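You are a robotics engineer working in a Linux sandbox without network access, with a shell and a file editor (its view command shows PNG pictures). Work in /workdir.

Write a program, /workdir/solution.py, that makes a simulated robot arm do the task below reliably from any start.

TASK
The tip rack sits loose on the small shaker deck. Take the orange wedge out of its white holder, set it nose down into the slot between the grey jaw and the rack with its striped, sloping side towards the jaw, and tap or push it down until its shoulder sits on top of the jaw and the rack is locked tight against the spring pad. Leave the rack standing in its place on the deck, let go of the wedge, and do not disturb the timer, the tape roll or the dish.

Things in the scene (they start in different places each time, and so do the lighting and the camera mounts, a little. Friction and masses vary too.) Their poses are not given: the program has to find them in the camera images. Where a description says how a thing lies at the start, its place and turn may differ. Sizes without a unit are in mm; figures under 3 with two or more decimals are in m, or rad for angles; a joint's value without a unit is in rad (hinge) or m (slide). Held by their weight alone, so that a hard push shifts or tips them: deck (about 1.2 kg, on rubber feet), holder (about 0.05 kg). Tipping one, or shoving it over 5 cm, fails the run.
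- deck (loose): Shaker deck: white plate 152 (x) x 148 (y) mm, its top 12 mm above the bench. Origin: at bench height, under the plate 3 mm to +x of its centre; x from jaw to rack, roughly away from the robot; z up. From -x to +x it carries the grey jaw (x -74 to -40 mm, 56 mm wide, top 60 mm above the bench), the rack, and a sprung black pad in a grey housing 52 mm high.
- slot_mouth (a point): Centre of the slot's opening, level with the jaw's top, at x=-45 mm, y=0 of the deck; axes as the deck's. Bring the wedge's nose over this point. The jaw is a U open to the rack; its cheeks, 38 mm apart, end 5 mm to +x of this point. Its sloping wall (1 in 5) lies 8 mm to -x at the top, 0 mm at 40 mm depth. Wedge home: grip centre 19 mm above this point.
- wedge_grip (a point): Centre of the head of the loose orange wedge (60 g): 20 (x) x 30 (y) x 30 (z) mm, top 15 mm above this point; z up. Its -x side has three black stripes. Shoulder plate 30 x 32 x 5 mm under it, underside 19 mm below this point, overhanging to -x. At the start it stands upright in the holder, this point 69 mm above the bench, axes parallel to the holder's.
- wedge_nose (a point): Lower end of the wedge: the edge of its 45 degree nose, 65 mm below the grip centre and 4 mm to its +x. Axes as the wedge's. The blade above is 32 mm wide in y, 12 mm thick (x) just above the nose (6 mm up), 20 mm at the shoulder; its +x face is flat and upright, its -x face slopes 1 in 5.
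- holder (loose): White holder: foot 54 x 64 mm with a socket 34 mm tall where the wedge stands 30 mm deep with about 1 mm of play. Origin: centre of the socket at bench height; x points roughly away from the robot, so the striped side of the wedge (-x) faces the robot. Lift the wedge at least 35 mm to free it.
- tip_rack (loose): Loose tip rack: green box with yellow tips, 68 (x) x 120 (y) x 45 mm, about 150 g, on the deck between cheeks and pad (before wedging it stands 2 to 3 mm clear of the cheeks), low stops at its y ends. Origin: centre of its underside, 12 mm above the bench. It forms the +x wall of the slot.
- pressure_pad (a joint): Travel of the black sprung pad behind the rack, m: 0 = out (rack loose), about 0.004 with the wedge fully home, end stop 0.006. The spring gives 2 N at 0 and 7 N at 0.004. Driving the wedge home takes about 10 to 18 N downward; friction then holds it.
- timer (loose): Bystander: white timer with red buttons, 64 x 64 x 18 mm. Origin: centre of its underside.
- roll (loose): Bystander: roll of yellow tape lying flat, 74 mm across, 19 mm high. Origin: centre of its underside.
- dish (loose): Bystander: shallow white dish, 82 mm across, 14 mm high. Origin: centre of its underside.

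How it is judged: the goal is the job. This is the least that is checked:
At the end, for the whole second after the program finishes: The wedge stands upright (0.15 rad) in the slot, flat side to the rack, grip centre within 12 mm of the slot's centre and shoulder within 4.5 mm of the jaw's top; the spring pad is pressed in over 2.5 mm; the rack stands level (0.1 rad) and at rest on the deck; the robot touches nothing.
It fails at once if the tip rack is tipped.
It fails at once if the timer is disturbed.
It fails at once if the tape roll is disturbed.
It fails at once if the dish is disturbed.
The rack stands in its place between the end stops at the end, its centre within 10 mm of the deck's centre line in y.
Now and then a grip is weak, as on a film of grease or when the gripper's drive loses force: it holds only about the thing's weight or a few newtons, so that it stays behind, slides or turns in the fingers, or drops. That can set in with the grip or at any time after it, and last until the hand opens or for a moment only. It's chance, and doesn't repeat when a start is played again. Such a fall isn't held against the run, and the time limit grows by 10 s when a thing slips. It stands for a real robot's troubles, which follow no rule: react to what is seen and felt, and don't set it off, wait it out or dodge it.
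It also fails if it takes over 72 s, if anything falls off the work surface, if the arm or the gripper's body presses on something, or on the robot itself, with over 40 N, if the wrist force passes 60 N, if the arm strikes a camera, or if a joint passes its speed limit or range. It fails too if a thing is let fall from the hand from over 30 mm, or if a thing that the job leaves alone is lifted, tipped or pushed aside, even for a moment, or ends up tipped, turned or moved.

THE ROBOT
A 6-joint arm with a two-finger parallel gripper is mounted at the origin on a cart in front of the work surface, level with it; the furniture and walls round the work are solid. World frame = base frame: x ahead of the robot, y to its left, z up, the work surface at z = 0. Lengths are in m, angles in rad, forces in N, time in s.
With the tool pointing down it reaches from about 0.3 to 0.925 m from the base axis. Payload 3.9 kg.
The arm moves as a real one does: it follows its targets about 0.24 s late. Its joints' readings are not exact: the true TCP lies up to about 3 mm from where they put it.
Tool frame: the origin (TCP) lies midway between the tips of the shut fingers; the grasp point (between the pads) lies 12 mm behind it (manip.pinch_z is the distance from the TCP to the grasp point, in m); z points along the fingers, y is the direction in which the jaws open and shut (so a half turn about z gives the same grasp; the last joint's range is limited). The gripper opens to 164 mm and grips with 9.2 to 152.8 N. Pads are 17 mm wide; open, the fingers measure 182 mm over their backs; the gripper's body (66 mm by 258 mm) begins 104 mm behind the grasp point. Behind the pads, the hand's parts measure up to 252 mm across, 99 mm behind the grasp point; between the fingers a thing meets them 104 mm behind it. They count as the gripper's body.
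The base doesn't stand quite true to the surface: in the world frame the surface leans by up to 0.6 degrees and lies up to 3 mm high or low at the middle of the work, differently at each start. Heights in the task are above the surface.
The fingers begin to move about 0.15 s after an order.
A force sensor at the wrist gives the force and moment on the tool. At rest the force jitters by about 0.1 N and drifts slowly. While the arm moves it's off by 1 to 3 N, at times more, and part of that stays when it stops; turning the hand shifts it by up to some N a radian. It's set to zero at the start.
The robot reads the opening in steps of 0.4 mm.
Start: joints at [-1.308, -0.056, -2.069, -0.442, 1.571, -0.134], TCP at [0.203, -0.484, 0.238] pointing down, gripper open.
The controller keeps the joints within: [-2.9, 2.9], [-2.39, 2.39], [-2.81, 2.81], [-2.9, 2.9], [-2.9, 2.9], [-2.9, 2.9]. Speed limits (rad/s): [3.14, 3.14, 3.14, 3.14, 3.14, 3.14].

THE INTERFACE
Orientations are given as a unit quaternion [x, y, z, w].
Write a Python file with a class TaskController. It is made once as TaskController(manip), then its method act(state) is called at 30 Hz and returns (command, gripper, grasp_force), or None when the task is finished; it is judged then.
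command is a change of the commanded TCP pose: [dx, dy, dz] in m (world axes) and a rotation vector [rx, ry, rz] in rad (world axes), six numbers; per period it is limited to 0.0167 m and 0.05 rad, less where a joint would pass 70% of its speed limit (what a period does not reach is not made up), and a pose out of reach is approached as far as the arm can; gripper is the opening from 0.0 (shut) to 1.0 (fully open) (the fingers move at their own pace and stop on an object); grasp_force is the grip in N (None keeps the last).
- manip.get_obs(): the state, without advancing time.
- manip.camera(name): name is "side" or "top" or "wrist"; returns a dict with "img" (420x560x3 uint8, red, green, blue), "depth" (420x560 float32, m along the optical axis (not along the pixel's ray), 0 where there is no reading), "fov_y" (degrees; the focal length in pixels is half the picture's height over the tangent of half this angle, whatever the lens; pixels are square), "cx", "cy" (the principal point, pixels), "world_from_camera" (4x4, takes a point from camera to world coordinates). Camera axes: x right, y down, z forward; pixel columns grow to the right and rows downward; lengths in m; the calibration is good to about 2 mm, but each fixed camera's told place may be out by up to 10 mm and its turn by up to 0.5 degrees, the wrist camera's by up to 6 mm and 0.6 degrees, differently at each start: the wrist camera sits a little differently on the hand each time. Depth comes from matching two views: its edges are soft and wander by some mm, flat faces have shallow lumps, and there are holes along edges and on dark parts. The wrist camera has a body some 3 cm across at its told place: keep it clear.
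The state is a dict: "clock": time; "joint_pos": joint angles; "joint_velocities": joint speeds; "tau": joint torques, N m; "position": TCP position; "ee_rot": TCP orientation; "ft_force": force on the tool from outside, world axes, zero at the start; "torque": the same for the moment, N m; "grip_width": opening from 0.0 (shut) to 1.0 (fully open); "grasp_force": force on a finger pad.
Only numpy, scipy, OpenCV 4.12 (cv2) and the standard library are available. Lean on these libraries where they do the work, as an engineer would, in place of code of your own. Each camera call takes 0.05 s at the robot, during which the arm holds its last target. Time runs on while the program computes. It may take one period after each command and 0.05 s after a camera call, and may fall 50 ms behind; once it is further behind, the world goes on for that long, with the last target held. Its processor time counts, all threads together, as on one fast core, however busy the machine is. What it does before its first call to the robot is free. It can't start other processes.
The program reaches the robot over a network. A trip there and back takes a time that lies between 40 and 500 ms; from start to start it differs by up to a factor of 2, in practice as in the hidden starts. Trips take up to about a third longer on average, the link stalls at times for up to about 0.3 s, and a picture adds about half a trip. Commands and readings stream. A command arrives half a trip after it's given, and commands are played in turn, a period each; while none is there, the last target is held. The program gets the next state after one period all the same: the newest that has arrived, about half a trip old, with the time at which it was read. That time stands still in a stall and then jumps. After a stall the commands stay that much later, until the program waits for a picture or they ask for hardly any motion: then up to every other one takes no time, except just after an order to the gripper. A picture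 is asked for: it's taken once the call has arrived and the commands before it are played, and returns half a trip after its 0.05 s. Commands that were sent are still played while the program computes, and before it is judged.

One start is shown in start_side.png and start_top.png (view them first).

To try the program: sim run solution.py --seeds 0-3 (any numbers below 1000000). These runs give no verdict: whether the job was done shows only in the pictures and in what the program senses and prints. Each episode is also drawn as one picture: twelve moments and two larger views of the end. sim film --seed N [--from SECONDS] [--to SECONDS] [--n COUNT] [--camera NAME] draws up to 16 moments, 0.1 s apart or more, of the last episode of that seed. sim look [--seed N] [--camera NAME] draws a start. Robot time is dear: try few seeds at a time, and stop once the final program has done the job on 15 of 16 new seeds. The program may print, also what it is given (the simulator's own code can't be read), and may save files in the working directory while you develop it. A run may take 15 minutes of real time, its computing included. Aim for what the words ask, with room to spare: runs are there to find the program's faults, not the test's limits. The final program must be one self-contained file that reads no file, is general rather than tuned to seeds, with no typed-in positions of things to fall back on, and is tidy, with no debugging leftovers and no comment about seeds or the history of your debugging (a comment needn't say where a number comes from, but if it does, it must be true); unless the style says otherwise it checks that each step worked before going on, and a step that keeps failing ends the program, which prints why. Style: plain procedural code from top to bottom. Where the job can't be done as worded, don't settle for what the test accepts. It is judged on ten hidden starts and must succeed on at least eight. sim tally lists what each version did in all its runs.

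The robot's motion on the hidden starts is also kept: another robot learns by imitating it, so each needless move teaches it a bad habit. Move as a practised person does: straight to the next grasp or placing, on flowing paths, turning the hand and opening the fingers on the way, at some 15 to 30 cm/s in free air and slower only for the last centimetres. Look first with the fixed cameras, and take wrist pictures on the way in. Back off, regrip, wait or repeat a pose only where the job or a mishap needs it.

View /workdir/start_side.png

View /workdir/start_top.png

```bash
cd /workdir; ls -la; sim --help; sim run --help; sim film --help; sim look --help; nproc; python3 -c "import matplotlib; print(1)"
```

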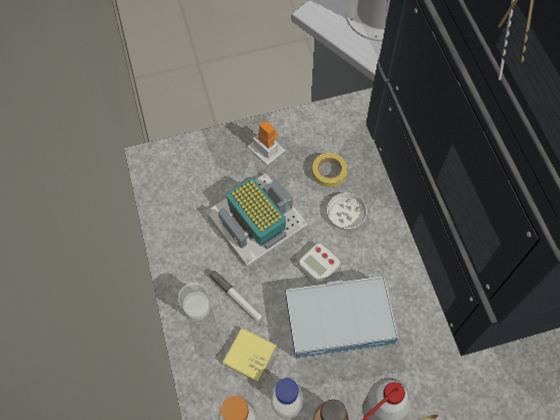

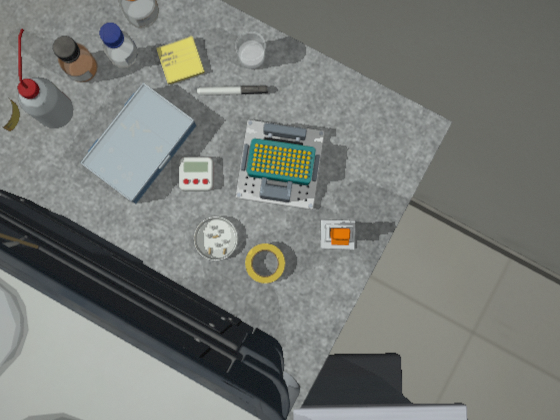

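```text
total 680
drwxr-xr-x  3 agent agent   4096 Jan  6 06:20 .
drwxr-xr-x 23 root  root    4096 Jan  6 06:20 ..
drwxr-xr-x  2 agent agent   4096 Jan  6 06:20 pics
-rw-r--r--  1 agent agent 339360 Jan  1  1970 start_side.png
-rw-r--r--  1 agent agent 343884 Jan  1  1970 start_top.png
usage: sim [-h] {run,look,film,tally} ...

positional arguments:
  {run,look,film,tally}

options:
  -h, --help            show this help message and exit
usage: sim run [-h] [--seeds SEEDS] [--film] program

positional arguments:
  program

options:
  -h, --help     show this help message and exit
  --seeds SEEDS
  --film
usage: sim film [-h] [--seed SEED] [--from START] [--to STOP] [--n N]
                [--camera CAMERA]

options:
  -h, --help       show this help message and exit
  --seed SEED
  --from START
  --to STOP
  --n N
  --camera CAMERA
usage: sim look [-h] [--seed SEED] [--camera CAMERA]

options:
  -h, --help       show this help message and exit
  --seed SEED
  --camera CAMERA
4
Traceback (most recent call last):
  File "<string>", line 1, in <module>
    import matplotlib; print(1)
    ^^^^^^^^^^^^^^^^^
ModuleNotFoundError: No module named 'matplotlib'
```

```bash
cd /workdir; mkdir -p data; cat > grab.py <<'E'
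import numpy as np, pickle, time, os
class TaskController:
    def __init__(s, manip):
        s.m=manip
        print([a for a in dir(manip) if not a.startswith('_')], manip.pinch_z)
    def act(s, st):
        d={c:s.m.camera(c) for c in ("side","top","wrist")}
        d['st']=st
        print(st, s.m.get_obs()['clock'])
        for c in ("side","top","wrist"): print(c,d[c]['fov_y'],d[c]['cx'],d[c]['cy'],np.round(d[c]['world_from_camera'],3))
        pickle.dump(d,open('data/g_%d.pkl'%int(time.time()*1000),'wb'))
        return None
E
sim run grab.py --seeds 0-5; ls data pics; for s in 1 2 3; do sim look --seed $s; done
```

```text
seed 0: ran (1.79 s)
  peaks (forces smoothed over 0.04 s; joint_speed as a share of its limit): {'wrist_N': 0.05, 'joint_speed': 0.0}
  printed:
    ['MotionError', 'camera', 'get_obs', 'pinch_z'] 0.0115
    {'clock': 0.0, 'joint_pos': array([-1.30822637, -0.0562423 , -2.06949267, -0.44136572,  1.57079903,
           -0.13427141]), 'joint_velocities': array([ 5.84466032e-04, -8.45274903e-04, -9.60796406e-04, -7.72713141e-04,
           -1.22065091e-03, -7.14410718e-05]), 'tau': array([-6.56152342e-02, -3.08150611e+01,  2.96364692e+01, -7.83129157e+00,
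            3.04894424e-03,  5.68112211e-03]), 'position': array([ 0.20276778, -0.48384081,  0.23805018]), 'ee_rot': array([ 8.32618370e-01, -5.53846868e-01, -4.07760559e-04, -3.60338758e-04]), 'ft_force': array([0., 0., 0.]), 'torque': array([-5.19305724e-05, -7.30679744e-04,  4.41995776e-04]), 'grasp_force': 0.0, 'grip_width': 0.9994879921979763} 0.45
    side 34.54057900606525 284.7350244186641 195.2211658537096 [[-0.719  0.609 -0.333  0.966]
     [ 0.694  0.633 -0.341  0.631]
     [ 0.003 -0.477 -0.879  1.23 ]
     [ 0.     0.     0.     1.   ]]
    top 32.241117030982814 262.72220573250905 202.00183119008918 [[-0.00e+00 -9.93e-01  1.20e-01  3.95e-01]
     [-1.00e+00  1.00e-03  4.00e-03  2.06e-01]
     [-4.00e-03 -1.20e-01 -9.93e-01  1.38e+00]
     [ 0.00e+00  0.00e+00  0.00e+00  1.00e+00]]
    wrist 57.01091718737953 278.0038177855495 216.4004311033202 [[-0.922 -0.378 -0.079  0.239]
     [-0.386  0.903  0.19  -0.545]
     [-0.     0.206 -0.979  0.472]
     [ 0.     0.     0.     1.   ]]
seed 1: ran (1.74 s)
  peaks (forces smoothed over 0.04 s; joint_speed as a share of its limit): {'wrist_N': 0.03, 'joint_speed': 0.0}
  printed:
    ['MotionError', 'camera', 'get_obs', 'pinch_z'] 0.0115
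    {'clock': 0.0, 'joint_pos': array([-1.30819684, -0.05596729, -2.06895793, -0.44139704,  1.57080458,
           -0.13418348]), 'joint_velocities': array([-6.26921521e-05,  3.32704222e-04, -1.49509765e-03, -3.59219154e-04,
            1.57873067e-03,  1.89260192e-03]), 'tau': array([ 2.22116589e-01, -2.63412607e+01,  3.32903017e+01, -7.82217122e+00,
            4.73085727e-02,  1.32661660e-02]), 'position': array([ 0.20284719, -0.48407059,  0.23820489]), 'ee_rot': array([ 8.32602252e-01, -5.53871222e-01, -2.96658302e-04, -2.66311004e-04]), 'ft_force': array([0., 0., 0.]), 'torque': array([0.00846899, 0.00564567, 0.00319121]), 'grasp_force': 0.0, 'grip_width': 0.9994879921979763} 0.4
    side 34.54057900606525 284.7350244186641 195.2211658537096 [[-0.713  0.612 -0.343  0.994]
     [ 0.701  0.623 -0.346  0.643]
     [ 0.002 -0.487 -0.873  1.245]
     [ 0.     0.     0.     1.   ]]
    top 32.241117030982814 262.72220573250905 202.00183119008918 [[-0.019 -0.996  0.088  0.401]
     [-1.     0.019 -0.005  0.205]
     [ 0.003 -0.088 -0.996  1.371]
     [ 0.     0.     0.     1.   ]]
    wrist 57.01091718737953 278.0038177855495 216.4004311033202 [[-0.923 -0.378 -0.079  0.24 ]
     [-0.386  0.903  0.19  -0.546]
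     [-0.     0.206 -0.979  0.472]
     [ 0.     0.     0.     1.   ]]
seed 2: ran (1.72 s)
  peaks (forces smoothed over 0.04 s; joint_speed as a share of its limit): {'wrist_N': 0.06, 'joint_speed': 0.0}
  printed:
    ['MotionError', 'camera', 'get_obs', 'pinch_z'] 0.0115
    {'clock': 0.0, 'joint_pos': array([-1.30814731, -0.05620973, -2.06951812, -0.44136887,  1.57077349,
           -0.13415663]), 'joint_velocities': array([-0.00051444, -0.00111126,  0.00064969,  0.00044778,  0.00086327,
           -0.00057461]), 'tau': array([-1.31722564e-01, -3.08122853e+01,  2.96472838e+01, -7.83378363e+00,
           -2.43985375e-03, -1.02506060e-02]), 'position': array([ 0.20279542, -0.48381537,  0.23802011]), 'ee_rot': array([ 8.32608469e-01, -5.53861726e-01, -4.36834946e-04, -3.68822768e-04]), 'ft_force': array([0., 0., 0.]), 'torque': array([-0.00013001,  0.00123036,  0.00092781]), 'grasp_force': 0.0, 'grip_width': 0.9994879921979763} 0.3917
    side 34.54057900606525 284.7350244186641 195.2211658537096 [[-0.694  0.643 -0.324  0.988]
     [ 0.72   0.616 -0.319  0.632]
     [-0.006 -0.455 -0.891  1.248]
     [ 0.     0.     0.     1.   ]]
    top 32.241117030982814 262.72220573250905 202.00183119008918 [[-0.03  -0.992  0.121  0.377]
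     [-0.999  0.031  0.011  0.185]
     [-0.014 -0.12  -0.993  1.402]
     [ 0.     0.     0.     1.   ]]
    wrist 57.01091718737953 278.0038177855495 216.4004311033202 [[-0.922 -0.378 -0.079  0.239]
     [-0.386  0.903  0.19  -0.545]
     [-0.     0.206 -0.979  0.472]
     [ 0.     0.     0.     1.   ]]
seed 3: ran (1.81 s)
  peaks (forces smoothed over 0.04 s; joint_speed as a share of its limit): {'wrist_N': 0.04, 'joint_speed': 0.0}
  printed:
    ['MotionError', 'camera', 'get_obs', 'pinch_z'] 0.0115
    {'clock': 0.0, 'joint_pos': array([-1.3081781 , -0.05597201, -2.06896951, -0.44137068,  1.57085705,
           -0.13420093]), 'joint_velocities': array([-0.00075358,  0.00055952,  0.00036867,  0.00081176, -0.00043687,
           -0.00092727]), 'tau': array([-2.71606623e-01, -2.64276429e+01,  3.32598337e+01, -7.80370170e+00,
           -1.66689824e-02, -2.07331592e-03]), 'position': array([ 0.20286831, -0.4840499 ,  0.23819519]), 'ee_rot': array([ 8.32612263e-01, -5.53856160e-01, -2.91812519e-04, -2.96981248e-04]), 'ft_force': array([0., 0., 0.]), 'torque': array([-0.00666717,  0.00104426,  0.00508255]), 'grasp_force': 0.0, 'grip_width': 0.9994879921979763} 0.4667
    side 34.54057900606525 284.7350244186641 195.2211658537096 [[-0.728  0.613 -0.307  0.953]
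     [ 0.685  0.651 -0.326  0.636]
     [ 0.    -0.448 -0.894  1.245]
     [ 0.     0.     0.     1.   ]]
    top 32.241117030982814 262.72220573250905 202.00183119008918 [[-0.012 -0.993  0.113  0.38 ]
     [-1.     0.013  0.003  0.191]
     [-0.005 -0.113 -0.994  1.393]
     [ 0.     0.     0.     1.   ]]
    wrist 57.01091718737953 278.0038177855495 216.4004311033202 [[-0.922 -0.378 -0.079  0.24 ]
     [-0.386  0.903  0.19  -0.546]
     [-0.     0.206 -0.979  0.472]
     [ 0.     0.     0.     1.   ]]
seed 4: ran (1.86 s)
  peaks (forces smoothed over 0.04 s; joint_speed as a share of its limit): {'wrist_N': 0.05, 'joint_speed': 0.0}
  printed:
    ['MotionError', 'camera', 'get_obs', 'pinch_z'] 0.0115
    {'clock': 0.0, 'joint_pos': array([-1.30818851, -0.05596496, -2.06894598, -0.44134416,  1.5708122 ,
           -0.13420298]), 'joint_velocities': array([-0.00017389,  0.00032365,  0.00032588, -0.00073617, -0.00081505,
            0.00010426]), 'tau': array([ 1.78757828e-01, -2.64376080e+01,  3.32556290e+01, -7.81307840e+00,
            1.41812675e-02, -7.72921421e-03]), 'position': array([ 0.20285068, -0.4840579 ,  0.23819842]), 'ee_rot': array([ 8.32609953e-01, -5.53859629e-01, -3.10386129e-04, -2.83452739e-04]), 'ft_force': array([0., 0., 0.]), 'torque': array([ 0.0011827 , -0.00221205,  0.01035131]), 'grasp_force': 0.0, 'grip_width': 0.9994879921979763} 0.5083
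    side 34.54057900606525 284.7350244186641 195.2211658537096 [[-0.762  0.56  -0.325  0.98 ]
     [ 0.647  0.676 -0.353  0.645]
     [ 0.021 -0.479 -0.877  1.249]
     [ 0.     0.     0.     1.   ]]
    top 32.241117030982814 262.72220573250905 202.00183119008918 [[-0.035 -0.993  0.116  0.401]
     [-0.999  0.034 -0.01   0.204]
     [ 0.006 -0.117 -0.993  1.369]
     [ 0.     0.     0.     1.   ]]
    wrist 57.01091718737953 278.0038177855495 216.4004311033202 [[-0.922 -0.378 -0.079  0.24 ]
     [-0.386  0.903  0.19  -0.546]
     [-0.     0.206 -0.979  0.472]
     [ 0.     0.     0.     1.   ]]
seed 5: ran (1.88 s)
  peaks (forces smoothed over 0.04 s; joint_speed as a share of its limit): {'wrist_N': 0.04, 'joint_speed': 0.0}
  printed:
    ['MotionError', 'camera', 'get_obs', 'pinch_z'] 0.0115
    {'clock': 0.0, 'joint_pos': array([-1.30817752, -0.05600478, -2.0689542 , -0.44142108,  1.57082209,
           -0.13424501]), 'joint_velocities': array([ 0.00039227,  0.00122668, -0.00021063, -0.00075748,  0.00026786,
            0.00012534]), 'tau': array([-1.13135962e-01, -2.61175017e+01,  3.33573755e+01, -7.83250549e+00,
           -1.46257946e-02,  6.57712232e-03]), 'position': array([ 0.2028644 , -0.4840753 ,  0.23823177]), 'ee_rot': array([ 8.32624652e-01, -5.53837571e-01, -2.66366552e-04, -2.51345431e-04]), 'ft_force': array([0., 0., 0.]), 'torque': array([-0.009962  , -0.00350375, -0.0008499 ]), 'grasp_force': 0.0, 'grip_width': 0.9994879921979763} 0.5417
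    side 34.54057900606525 284.7350244186641 195.2211658537096 [[-6.66e-01  6.61e-01 -3.46e-01  9.93e-01]
     [ 7.46e-01  5.89e-01 -3.10e-01  6.22e-01]
     [-1.00e-03 -4.64e-01 -8.86e-01  1.24e+00]
     [ 0.00e+00  0.00e+00  0.00e+00  1.00e+00]]
    top 32.241117030982814 262.72220573250905 202.00183119008918 [[-0.022 -0.991  0.129  0.369]
     [-1.     0.023  0.004  0.189]
     [-0.007 -0.129 -0.992  1.395]
     [ 0.     0.     0.     1.   ]]
    wrist 57.01091718737953 278.0038177855495 216.4004311033202 [[-0.922 -0.378 -0.079  0.24 ]
     [-0.386  0.903  0.19  -0.546]
     [-0.     0.206 -0.979  0.472]
     [ 0.     0.     0.     1.   ]]
6 run
data:
g_1799216451611.pkl
g_1799216451628.pkl
g_1799216451678.pkl
g_1799216451915.pkl
g_1799216467101.pkl
g_1799216467499.pkl

pics:
picture: /workdir/pics/look_1.png
picture: /workdir/pics/look_2.png
picture: /workdir/pics/look_3.png
```

```bash
cd /workdir; cat > v.py <<'E'
import pickle,glob,cv2,numpy as np
fs=sorted(glob.glob('data/g_*.pkl'))
ims=[];zs=[]
for f in fs:
    d=pickle.load(open(f,'rb'))
    ims.append(np.hstack([d[c]['img'] for c in ('top','side')]))
cv2.imwrite('a.png',np.vstack([np.hstack(ims[i:i+2]) for i in (0,2,4)])[...,::-1])
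d=pickle.load(open(fs[0],'rb'))
out=[]
for c in ('top','side'):
    k=d[c];f=210/np.tan(np.radians(k['fov_y']/2));v,u=np.mgrid[:420,:560];z=k['depth']
    P=np.dstack([(u-k['cx'])/f*z,(v-k['cy'])/f*z,z])@k['world_from_camera'][:3,:3].T+k['world_from_camera'][:3,3]
    h=cv2.applyColorMap(np.clip((P[...,2]+.01)/.11*255,0,255).astype('u1'),cv2.COLORMAP_TURBO);h[z==0]=0
    out.append(np.hstack([cv2.resize(x[90:330,150:430],None,fx=3,fy=3,interpolation=cv2.INTER_NEAREST) for x in (k['img'][...,::-1],h)]))
cv2.imwrite('b.png',np.vstack(out))
cv2.imwrite('c.png',d['wrist']['img'][...,::-1])
E
python3 v.py
```

View /workdir/a.png

View /workdir/b.png

View /workdir/c.png

View /workdir/pics/look_1.png

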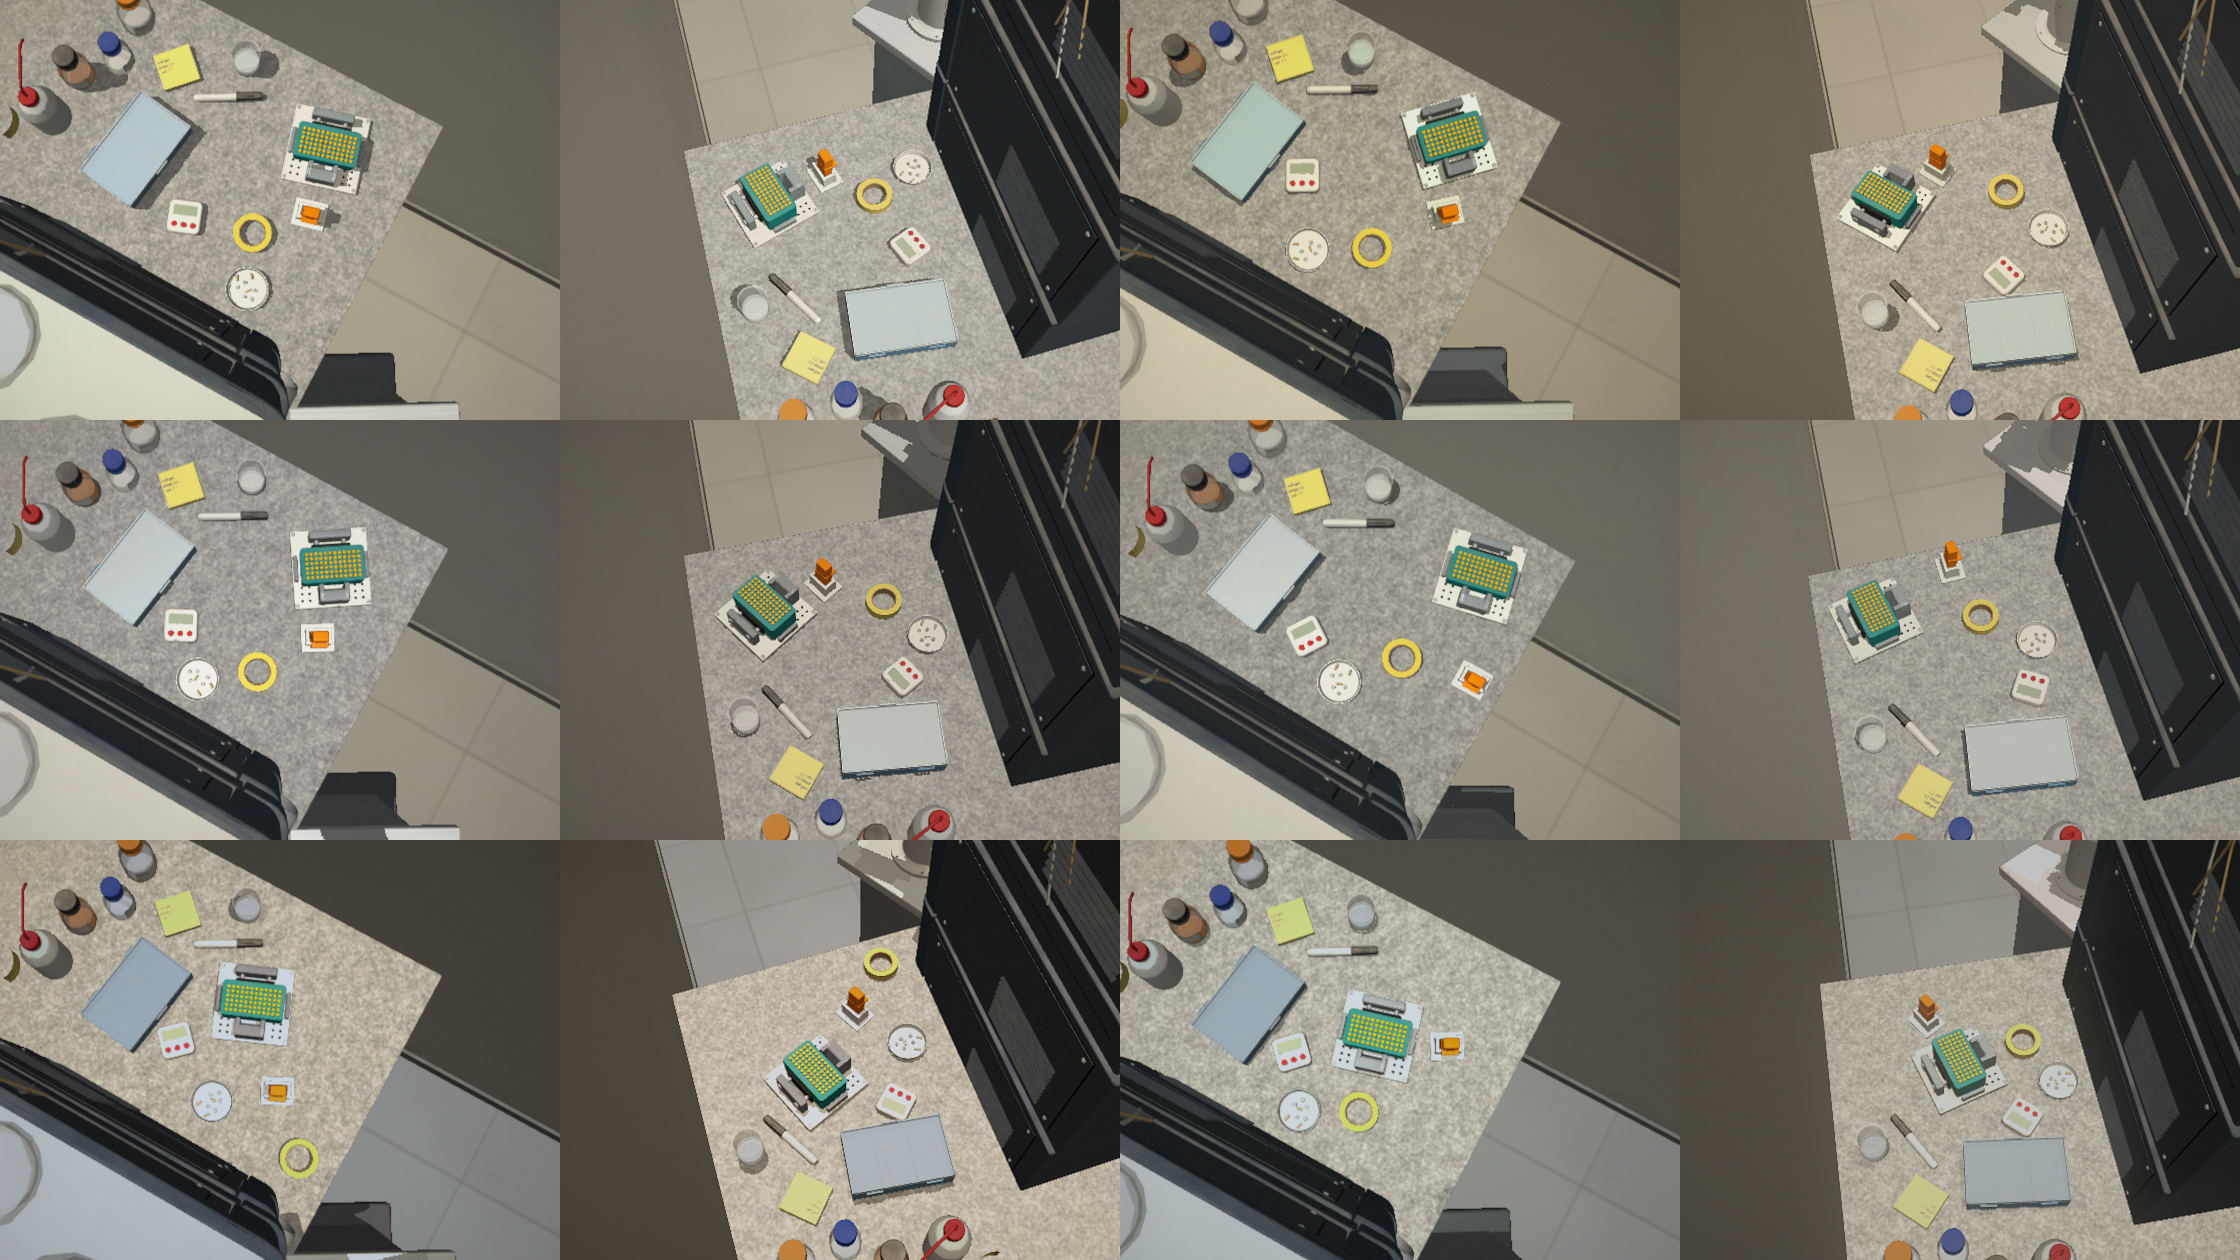

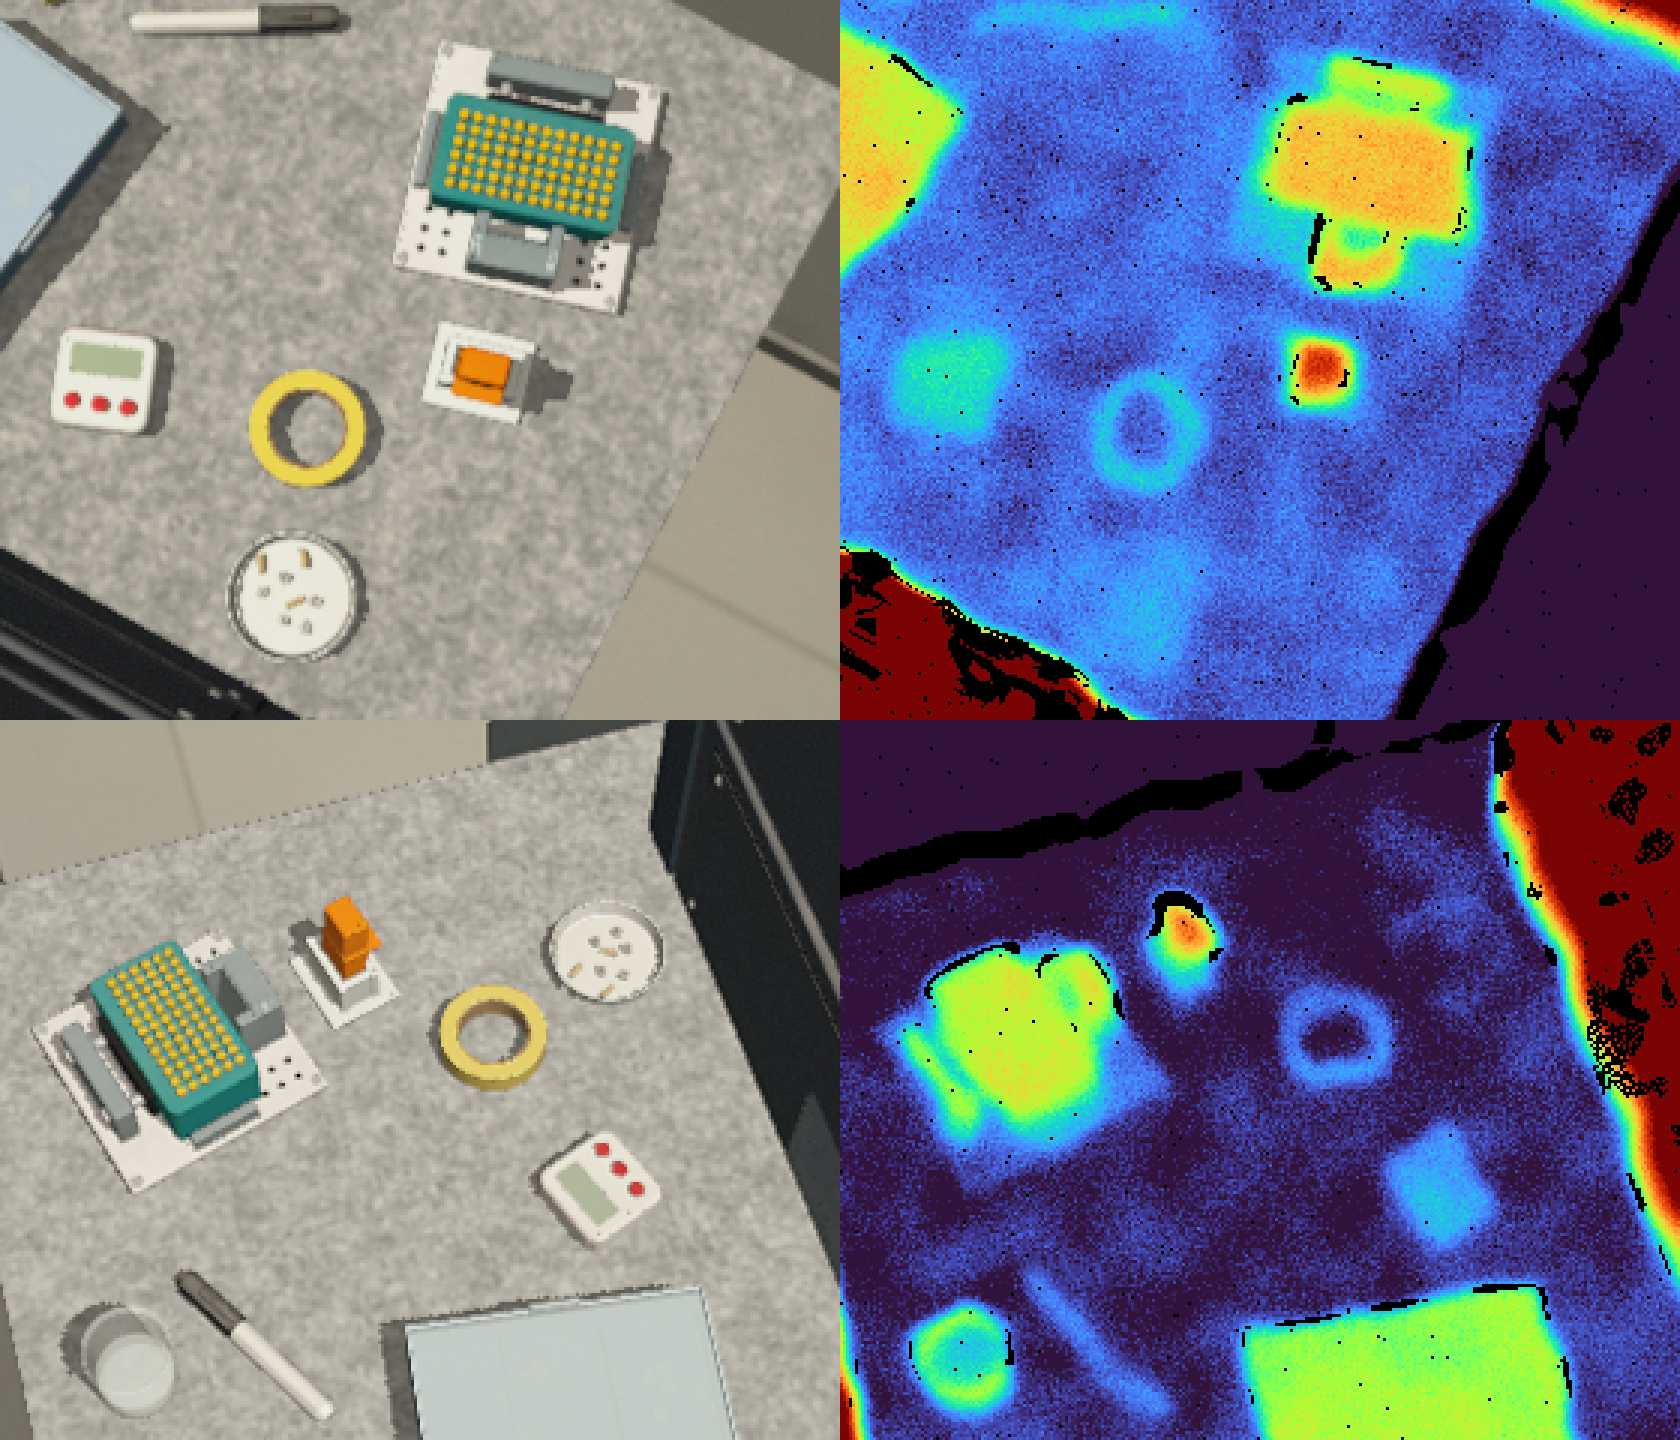

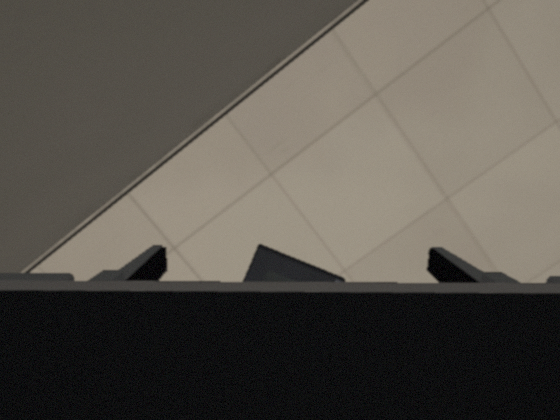

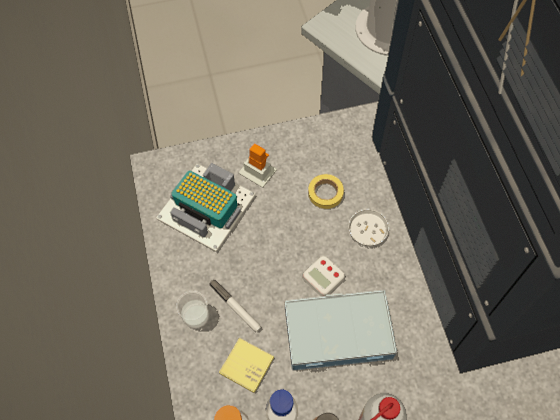

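```bash
cd /workdir; cat > grab2.py <<'E'
import numpy as np, pickle, time, cv2
from scipy.spatial.transform import Rotation as Rot
def cloud(k):
    f=210/np.tan(np.radians(k['fov_y']/2));v,u=np.mgrid[:420,:560];z=k['depth'];T=k['world_from_camera']
    return np.dstack([(u-k['cx'])/f*z,(v-k['cy'])/f*z,z])@T[:3,:3].T+T[:3,3]
def coarse(k):
    P=cloud(k);h=cv2.cvtColor(k['img'],cv2.COLOR_RGB2HSV)
    g=cv2.inRange(h,(70,110,40),(100,255,255))
    g=cv2.morphologyEx(g,cv2.MORPH_CLOSE,np.ones((5,5)))
    n,l,s,_=cv2.connectedComponentsWithStats(g);m=(l==1+np.argmax(s[1:,4]))&(k['depth']>0)
    (cx,cy),(w,hh),a=cv2.minAreaRect((P[m][:,:2]*1000).astype('f4'))
    a=np.radians(a+(90 if w>hh else 0));a=(a+np.pi/2)%np.pi-np.pi/2
    o=cv2.inRange(h,(5,150,80),(21,255,255));n,l,s,_=cv2.connectedComponentsWithStats(o)
    c=[]
    for i in range(1,n):
        m=(l==i)&(k['depth']>0)
        if m.sum()>100:
            p=np.median(P[m],0);c.append((np.hypot(p[0]-cx/1e3,p[1]-cy/1e3),p))
    return np.array([cx,cy])/1e3,a,min(c,key=lambda t:t[0])[1]
def down(y): return Rot.from_euler('z',y)*Rot.from_euler('x',np.pi)
class TaskController:
    def __init__(s,m): s.m=m;s.g=None;s.log=[];s.pics=[];s.grip=1.
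    def act(s,st):
        s.st=st
        if s.g is None: s.p=st['position'].copy();s.R=Rot.from_quat(st['ee_rot']);s.g=s.run()
        s.log.append((dict(st),s.p.copy(),s.R.as_quat(),s.grip))
        c=next(s.g,None)
        if c is None:
            pickle.dump((s.log,s.pics),open('data/h_%d.pkl'%int(time.time()*1000),'wb'));return None
        return c,s.grip,40
    def move(s,p,R,T):
        p0,R0=s.p,s.R;rv=(R*R0.inv()).as_rotvec();n=int(T*30)
        for i in range(1,n+1):
            t=i/n;t=t*t*(3-2*t);q=p0+(p-p0)*t;Q=Rot.from_rotvec(rv*t)*R0
            c=np.r_[q-s.p,(Q*s.R.inv()).as_rotvec()];s.p,s.R=q,Q;yield c
    def wait(s,n):
        for i in range(n): yield np.zeros(6)
    def pic(s,c):
        k=s.m.camera(c);k['st']=s.m.get_obs();k['cmd']=(s.p.copy(),s.R.as_quat());s.pics.append(k);return k
    def run(s):
        r,a,w=coarse(s.pic('top'));print(r,a,w)
        s.grip=0.4
        yield from s.move(np.r_[w[:2]-[0.01,0],0.15],down(0),2.8)
        s.pic('wrist');yield from s.wait(20);s.pic('wrist')
        ex=np.array([np.cos(a),np.sin(a)]);s.grip=0.183
        yield from s.move(np.r_[r-ex*0.075,0.14],down(a),1.2)
        s.pic('wrist');yield from s.wait(20);s.pic('wrist');s.pic('side');s.pic('top')
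E
sim run grab2.py --seeds 0-2
cat > v.py <<'E'
import pickle,glob,cv2,numpy as np
from grab2 import *
np.set_printoptions(precision=4,suppress=True,linewidth=160)
fs=sorted(glob.glob('data/h_*.pkl'));rows=[]
for f in fs:
    log,pics=pickle.load(open(f,'rb'));r=[]
    for k in (pics[1],pics[4]):
        P=cloud(k);h=cv2.applyColorMap(np.clip((P[...,2]+.01)/.11*255,0,255).astype('u1'),cv2.COLORMAP_TURBO);h[k['depth']==0]=0
        r+=[k['img'][:300,:,::-1],h[:300]]
    rows.append(np.hstack(r))
    for k in pics[1:5]: print(k['st']['clock'],k['cmd'][0],k['st']['position'],k['world_from_camera'][:3,3],k['st']['joint_pos'])
cv2.imwrite('a.png',np.vstack(rows))
for st,p,q,g in log[::4]: print(round(st['clock'],2),p,st['position'],st['ft_force'].round(1),round(st['grip_width']*164,1),g)
cv2.imwrite('b.png',np.vstack([cv2.resize(k['img'][60:300,120:440,::-1],None,fx=4,fy=4,interpolation=cv2.INTER_NEAREST) for k in (pics[1],pics[4])]))
E
python3 v.py
```

View /workdir/a.png

View /workdir/b.png

```text
seed 0: ran (7.86 s)
  peaks (forces smoothed over 0.04 s; joint_speed as a share of its limit): {'wrist_N': 0.96, 'joint_speed': 0.25}
  printed:
    [0.65166949 0.02629338] -0.30862348555908614 [0.4452143  0.04805667 0.06245943]
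seed 1: ran (7.82 s, 0.1 s of it while the program computed)
  peaks (forces smoothed over 0.04 s; joint_speed as a share of its limit): {'wrist_N': 0.95, 'joint_speed': 0.26}
  printed:
    [0.63782538 0.06814158] 0.259845459796872 [0.49252793 0.08231759 0.06960754]
seed 2: ran (7.67 s)
  peaks (forces smoothed over 0.04 s; joint_speed as a share of its limit): {'wrist_N': 1.0, 'joint_speed': 0.28}
  printed:
    [0.64712335 0.07483599] -0.2582399398442039 [0.51230234 0.11527173 0.07056056]
seed 0 drawn, picture: /workdir/pics/film_9_0.png
seed 1 drawn, picture: /workdir/pics/film_9_1.png
seed 2 drawn, picture: /workdir/pics/film_9_2.png
3 run
3.1333 [0.4825 0.0823 0.15  ] [0.4784 0.0748 0.1514] [0.5462 0.0769 0.3864] [ 0.0095 -0.0146 -2.3257 -0.7407  1.5708  0.0238]
3.9667 [0.4825 0.0823 0.15  ] [0.4825 0.0822 0.1503] [0.5532 0.0922 0.3843] [ 0.0247  0.0004 -2.3154 -0.7458  1.5708  0.0247]
5.325 [0.5653 0.0489 0.14  ] [0.5606 0.0508 0.1411] [0.6228 0.0785 0.3758] [-0.0347  0.1813 -2.1439 -0.756   1.5708 -0.2784]
6.15 [0.5653 0.0489 0.14  ] [0.5654 0.0487 0.1403] [0.631  0.0766 0.3744] [-0.0382  0.1924 -2.1319 -0.7542  1.5708 -0.298 ]
3.075 [0.5023 0.1153 0.15  ] [0.4983 0.1075 0.1516] [0.5655 0.1088 0.3867] [ 0.0743  0.045  -2.2642 -0.7393  1.5708  0.0878]
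3.8917 [0.5023 0.1153 0.15  ] [0.5024 0.1148 0.1505] [0.5729 0.1249 0.3846] [ 0.0882  0.06   -2.2525 -0.7428  1.5706  0.0882]
5.25 [0.5746 0.094  0.14  ] [0.5704 0.0949 0.1412] [0.6378 0.0897 0.3759] [ 0.0433  0.2127 -2.1021 -0.7454  1.5704  0.2857]
6.0583 [0.5746 0.094  0.14  ] [0.5747 0.0936 0.1405] [0.6455 0.0853 0.3746] [ 0.0408  0.2222 -2.0917 -0.7441  1.5703  0.299 ]
3.125 [0.4352 0.0481 0.15  ] [0.4318 0.0408 0.1515] [0.4999 0.0433 0.3864] [-0.0685 -0.1457 -2.4401 -0.7244  1.5708 -0.0542]
3.975 [0.4352 0.0481 0.15  ] [0.4353 0.0477 0.1505] [0.5059 0.0577 0.3845] [-0.0519 -0.1316 -2.4332 -0.7319  1.5708 -0.052 ]
5.3417 [0.5802 0.0491 0.14  ] [0.5718 0.0486 0.1413] [0.6352 0.0391 0.3761] [-0.0378  0.2034 -2.1144 -0.7489  1.5706  0.2517]
6.1833 [0.5802 0.0491 0.14  ] [0.5803 0.0487 0.1404] [0.6506 0.0369 0.3745] [-0.037   0.2224 -2.0915 -0.744   1.5703  0.2717]
0.0 [ 0.2028 -0.4838  0.2381] [ 0.2028 -0.4838  0.2381] [0. 0. 0.] 163.9 1.0
0.26 [ 0.2043 -0.4803  0.2375] [ 0.2028 -0.4838  0.238 ] [-0.   0.1  0. ] 163.9 0.4
0.39 [ 0.2087 -0.4703  0.2358] [ 0.2028 -0.4838  0.2383] [-0.5 -0.6  0.6] 162.3 0.4
0.53 [ 0.2156 -0.4544  0.2332] [ 0.204  -0.4811  0.238 ] [-0.6 -0.2 -0.8] 144.4 0.4
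0.67 [ 0.2249 -0.4333  0.2297] [ 0.2073 -0.4738  0.2368] [-0.7 -0.4  0.3] 124.5 0.4
0.8 [ 0.236  -0.4077  0.2255] [ 0.2132 -0.4608  0.2347] [-1.  -0.4 -0.6] 104.6 0.4
0.93 [ 0.2489 -0.3784  0.2206] [ 0.2214 -0.4425  0.2318] [-0.8 -1.  -1.3] 84.7 0.4
1.06 [ 0.263  -0.3459  0.2152] [ 0.2311 -0.421   0.2283] [-0.7  0.4  0.1] 68.4 0.4
1.2 [ 0.2783 -0.3111  0.2095] [ 0.2439 -0.3922  0.2236] [ 0.6  0.7 -0.6] 65.6 0.4
1.33 [ 0.2943 -0.2745  0.2034] [ 0.2576 -0.3617  0.2186] [-2.2  0.1 -0.6] 65.6 0.4
1.47 [ 0.3107 -0.2369  0.1972] [ 0.2724 -0.3283  0.2131] [-0.5 -0.3 -0.5] 65.6 0.4
1.6 [ 0.3273 -0.1989  0.1909] [ 0.2881 -0.2929  0.2072] [-0.5  1.2  0.4] 65.6 0.4
1.73 [ 0.3437 -0.1613  0.1847] [ 0.3044 -0.2562  0.201 ] [ 0.6  1.  -0.1] 65.6 0.4
1.87 [ 0.3597 -0.1247  0.1786] [ 0.3208 -0.2188  0.1947] [ 0.  -0.3 -0.2] 65.6 0.4
1.99 [ 0.375  -0.0898  0.1728] [ 0.3362 -0.1837  0.1888] [-0.5  0.6  0.1] 65.6 0.4
2.12 [ 0.3891 -0.0574  0.1675] [ 0.3524 -0.147   0.1831] [-1.9  0.5  0.2] 65.6 0.4
2.26 [ 0.402  -0.028   0.1626] [ 0.3678 -0.1115  0.1773] [-0.2  0.8  1. ] 65.6 0.4
2.39 [ 0.4131 -0.0025  0.1584] [ 0.3822 -0.078   0.1718] [-1.1 -0.9 -0.3] 65.6 0.4
2.53 [0.4223 0.0186 0.1549] [ 0.3951 -0.0449  0.1653] [-3.8 -0.1 -0.1] 65.6 0.4
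2.67 [0.4293 0.0345 0.1522] [ 0.4066 -0.0175  0.1609] [-0.9  0.4 -0.6] 65.6 0.4
2.8 [0.4337 0.0446 0.1506] [0.4164 0.0057 0.1571] [ 0.   0.1 -1.5] 65.6 0.4
2.93 [0.4352 0.0481 0.15  ] [0.4241 0.0242 0.154 ] [-0.6  1.  -0. ] 65.6 0.4
3.27 [0.4352 0.0481 0.15  ] [0.4341 0.0455 0.1507] [-0.9 -0.   0.3] 65.6 0.4
3.39 [0.4352 0.0481 0.15  ] [0.4348 0.0469 0.1505] [-1.4 -0.4  0. ] 65.6 0.4
3.52 [0.4352 0.0481 0.15  ] [0.4352 0.0474 0.1505] [-1.4 -0.1 -0.3] 65.6 0.4
3.66 [0.4352 0.0481 0.15  ] [0.4353 0.0476 0.1505] [-1.6 -0.4 -0.3] 65.6 0.4
3.79 [0.4352 0.0481 0.15  ] [0.4353 0.0476 0.1505] [-1.5 -0.3 -0.2] 65.6 0.4
4.11 [0.4402 0.0481 0.1497] [0.4353 0.0477 0.1504] [-1.6 -0.2 -0.2] 65.6 0.183
4.24 [0.4535 0.0482 0.1487] [0.436  0.0477 0.1504] [-1.7 -0.7  0.2] 63.3 0.183
4.38 [0.4728 0.0483 0.1474] [0.4411 0.0477 0.1501] [-2.6  0.3 -0. ] 45.8 0.183
4.51 [0.4957 0.0485 0.1458] [0.4521 0.0478 0.1495] [-1.7 -0.3 -0.5] 31.4 0.183
4.64 [0.5197 0.0487 0.1442] [0.4689 0.0479 0.1485] [-0.8 -0.3 -0.5] 30.2 0.183
4.78 [0.5426 0.0488 0.1426] [0.4897 0.0481 0.1472] [-2.2 -1.3  0.2] 29.8 0.183
4.91 [0.5619 0.0489 0.1413] [0.5126 0.0482 0.1456] [-0.2 -0.6  0.2] 29.8 0.183
5.03 [0.5752 0.049  0.1403] [0.5341 0.0483 0.1444] [-0.1 -0.6 -0.5] 29.8 0.183
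5.17 [0.5802 0.0491 0.14  ] [0.5551 0.0485 0.1428] [-1.  -1.9 -1. ] 29.8 0.183
5.48 [0.5802 0.0491 0.14  ] [0.5776 0.0486 0.1407] [-0.7 -0.4 -0.2] 29.8 0.183
5.62 [0.5802 0.0491 0.14  ] [0.5795 0.0487 0.1406] [-1.3  0.1 -0. ] 29.8 0.183
5.75 [0.5802 0.0491 0.14  ] [0.58   0.0487 0.1405] [-0.9 -0.3 -0.2] 29.8 0.183
5.88 [0.5802 0.0491 0.14  ] [0.5803 0.0487 0.1405] [-1.  -0.1 -0.1] 29.8 0.183
6.02 [0.5802 0.0491 0.14  ] [0.5803 0.0487 0.1405] [-1.   0.1 -0.2] 29.8 0.183
```

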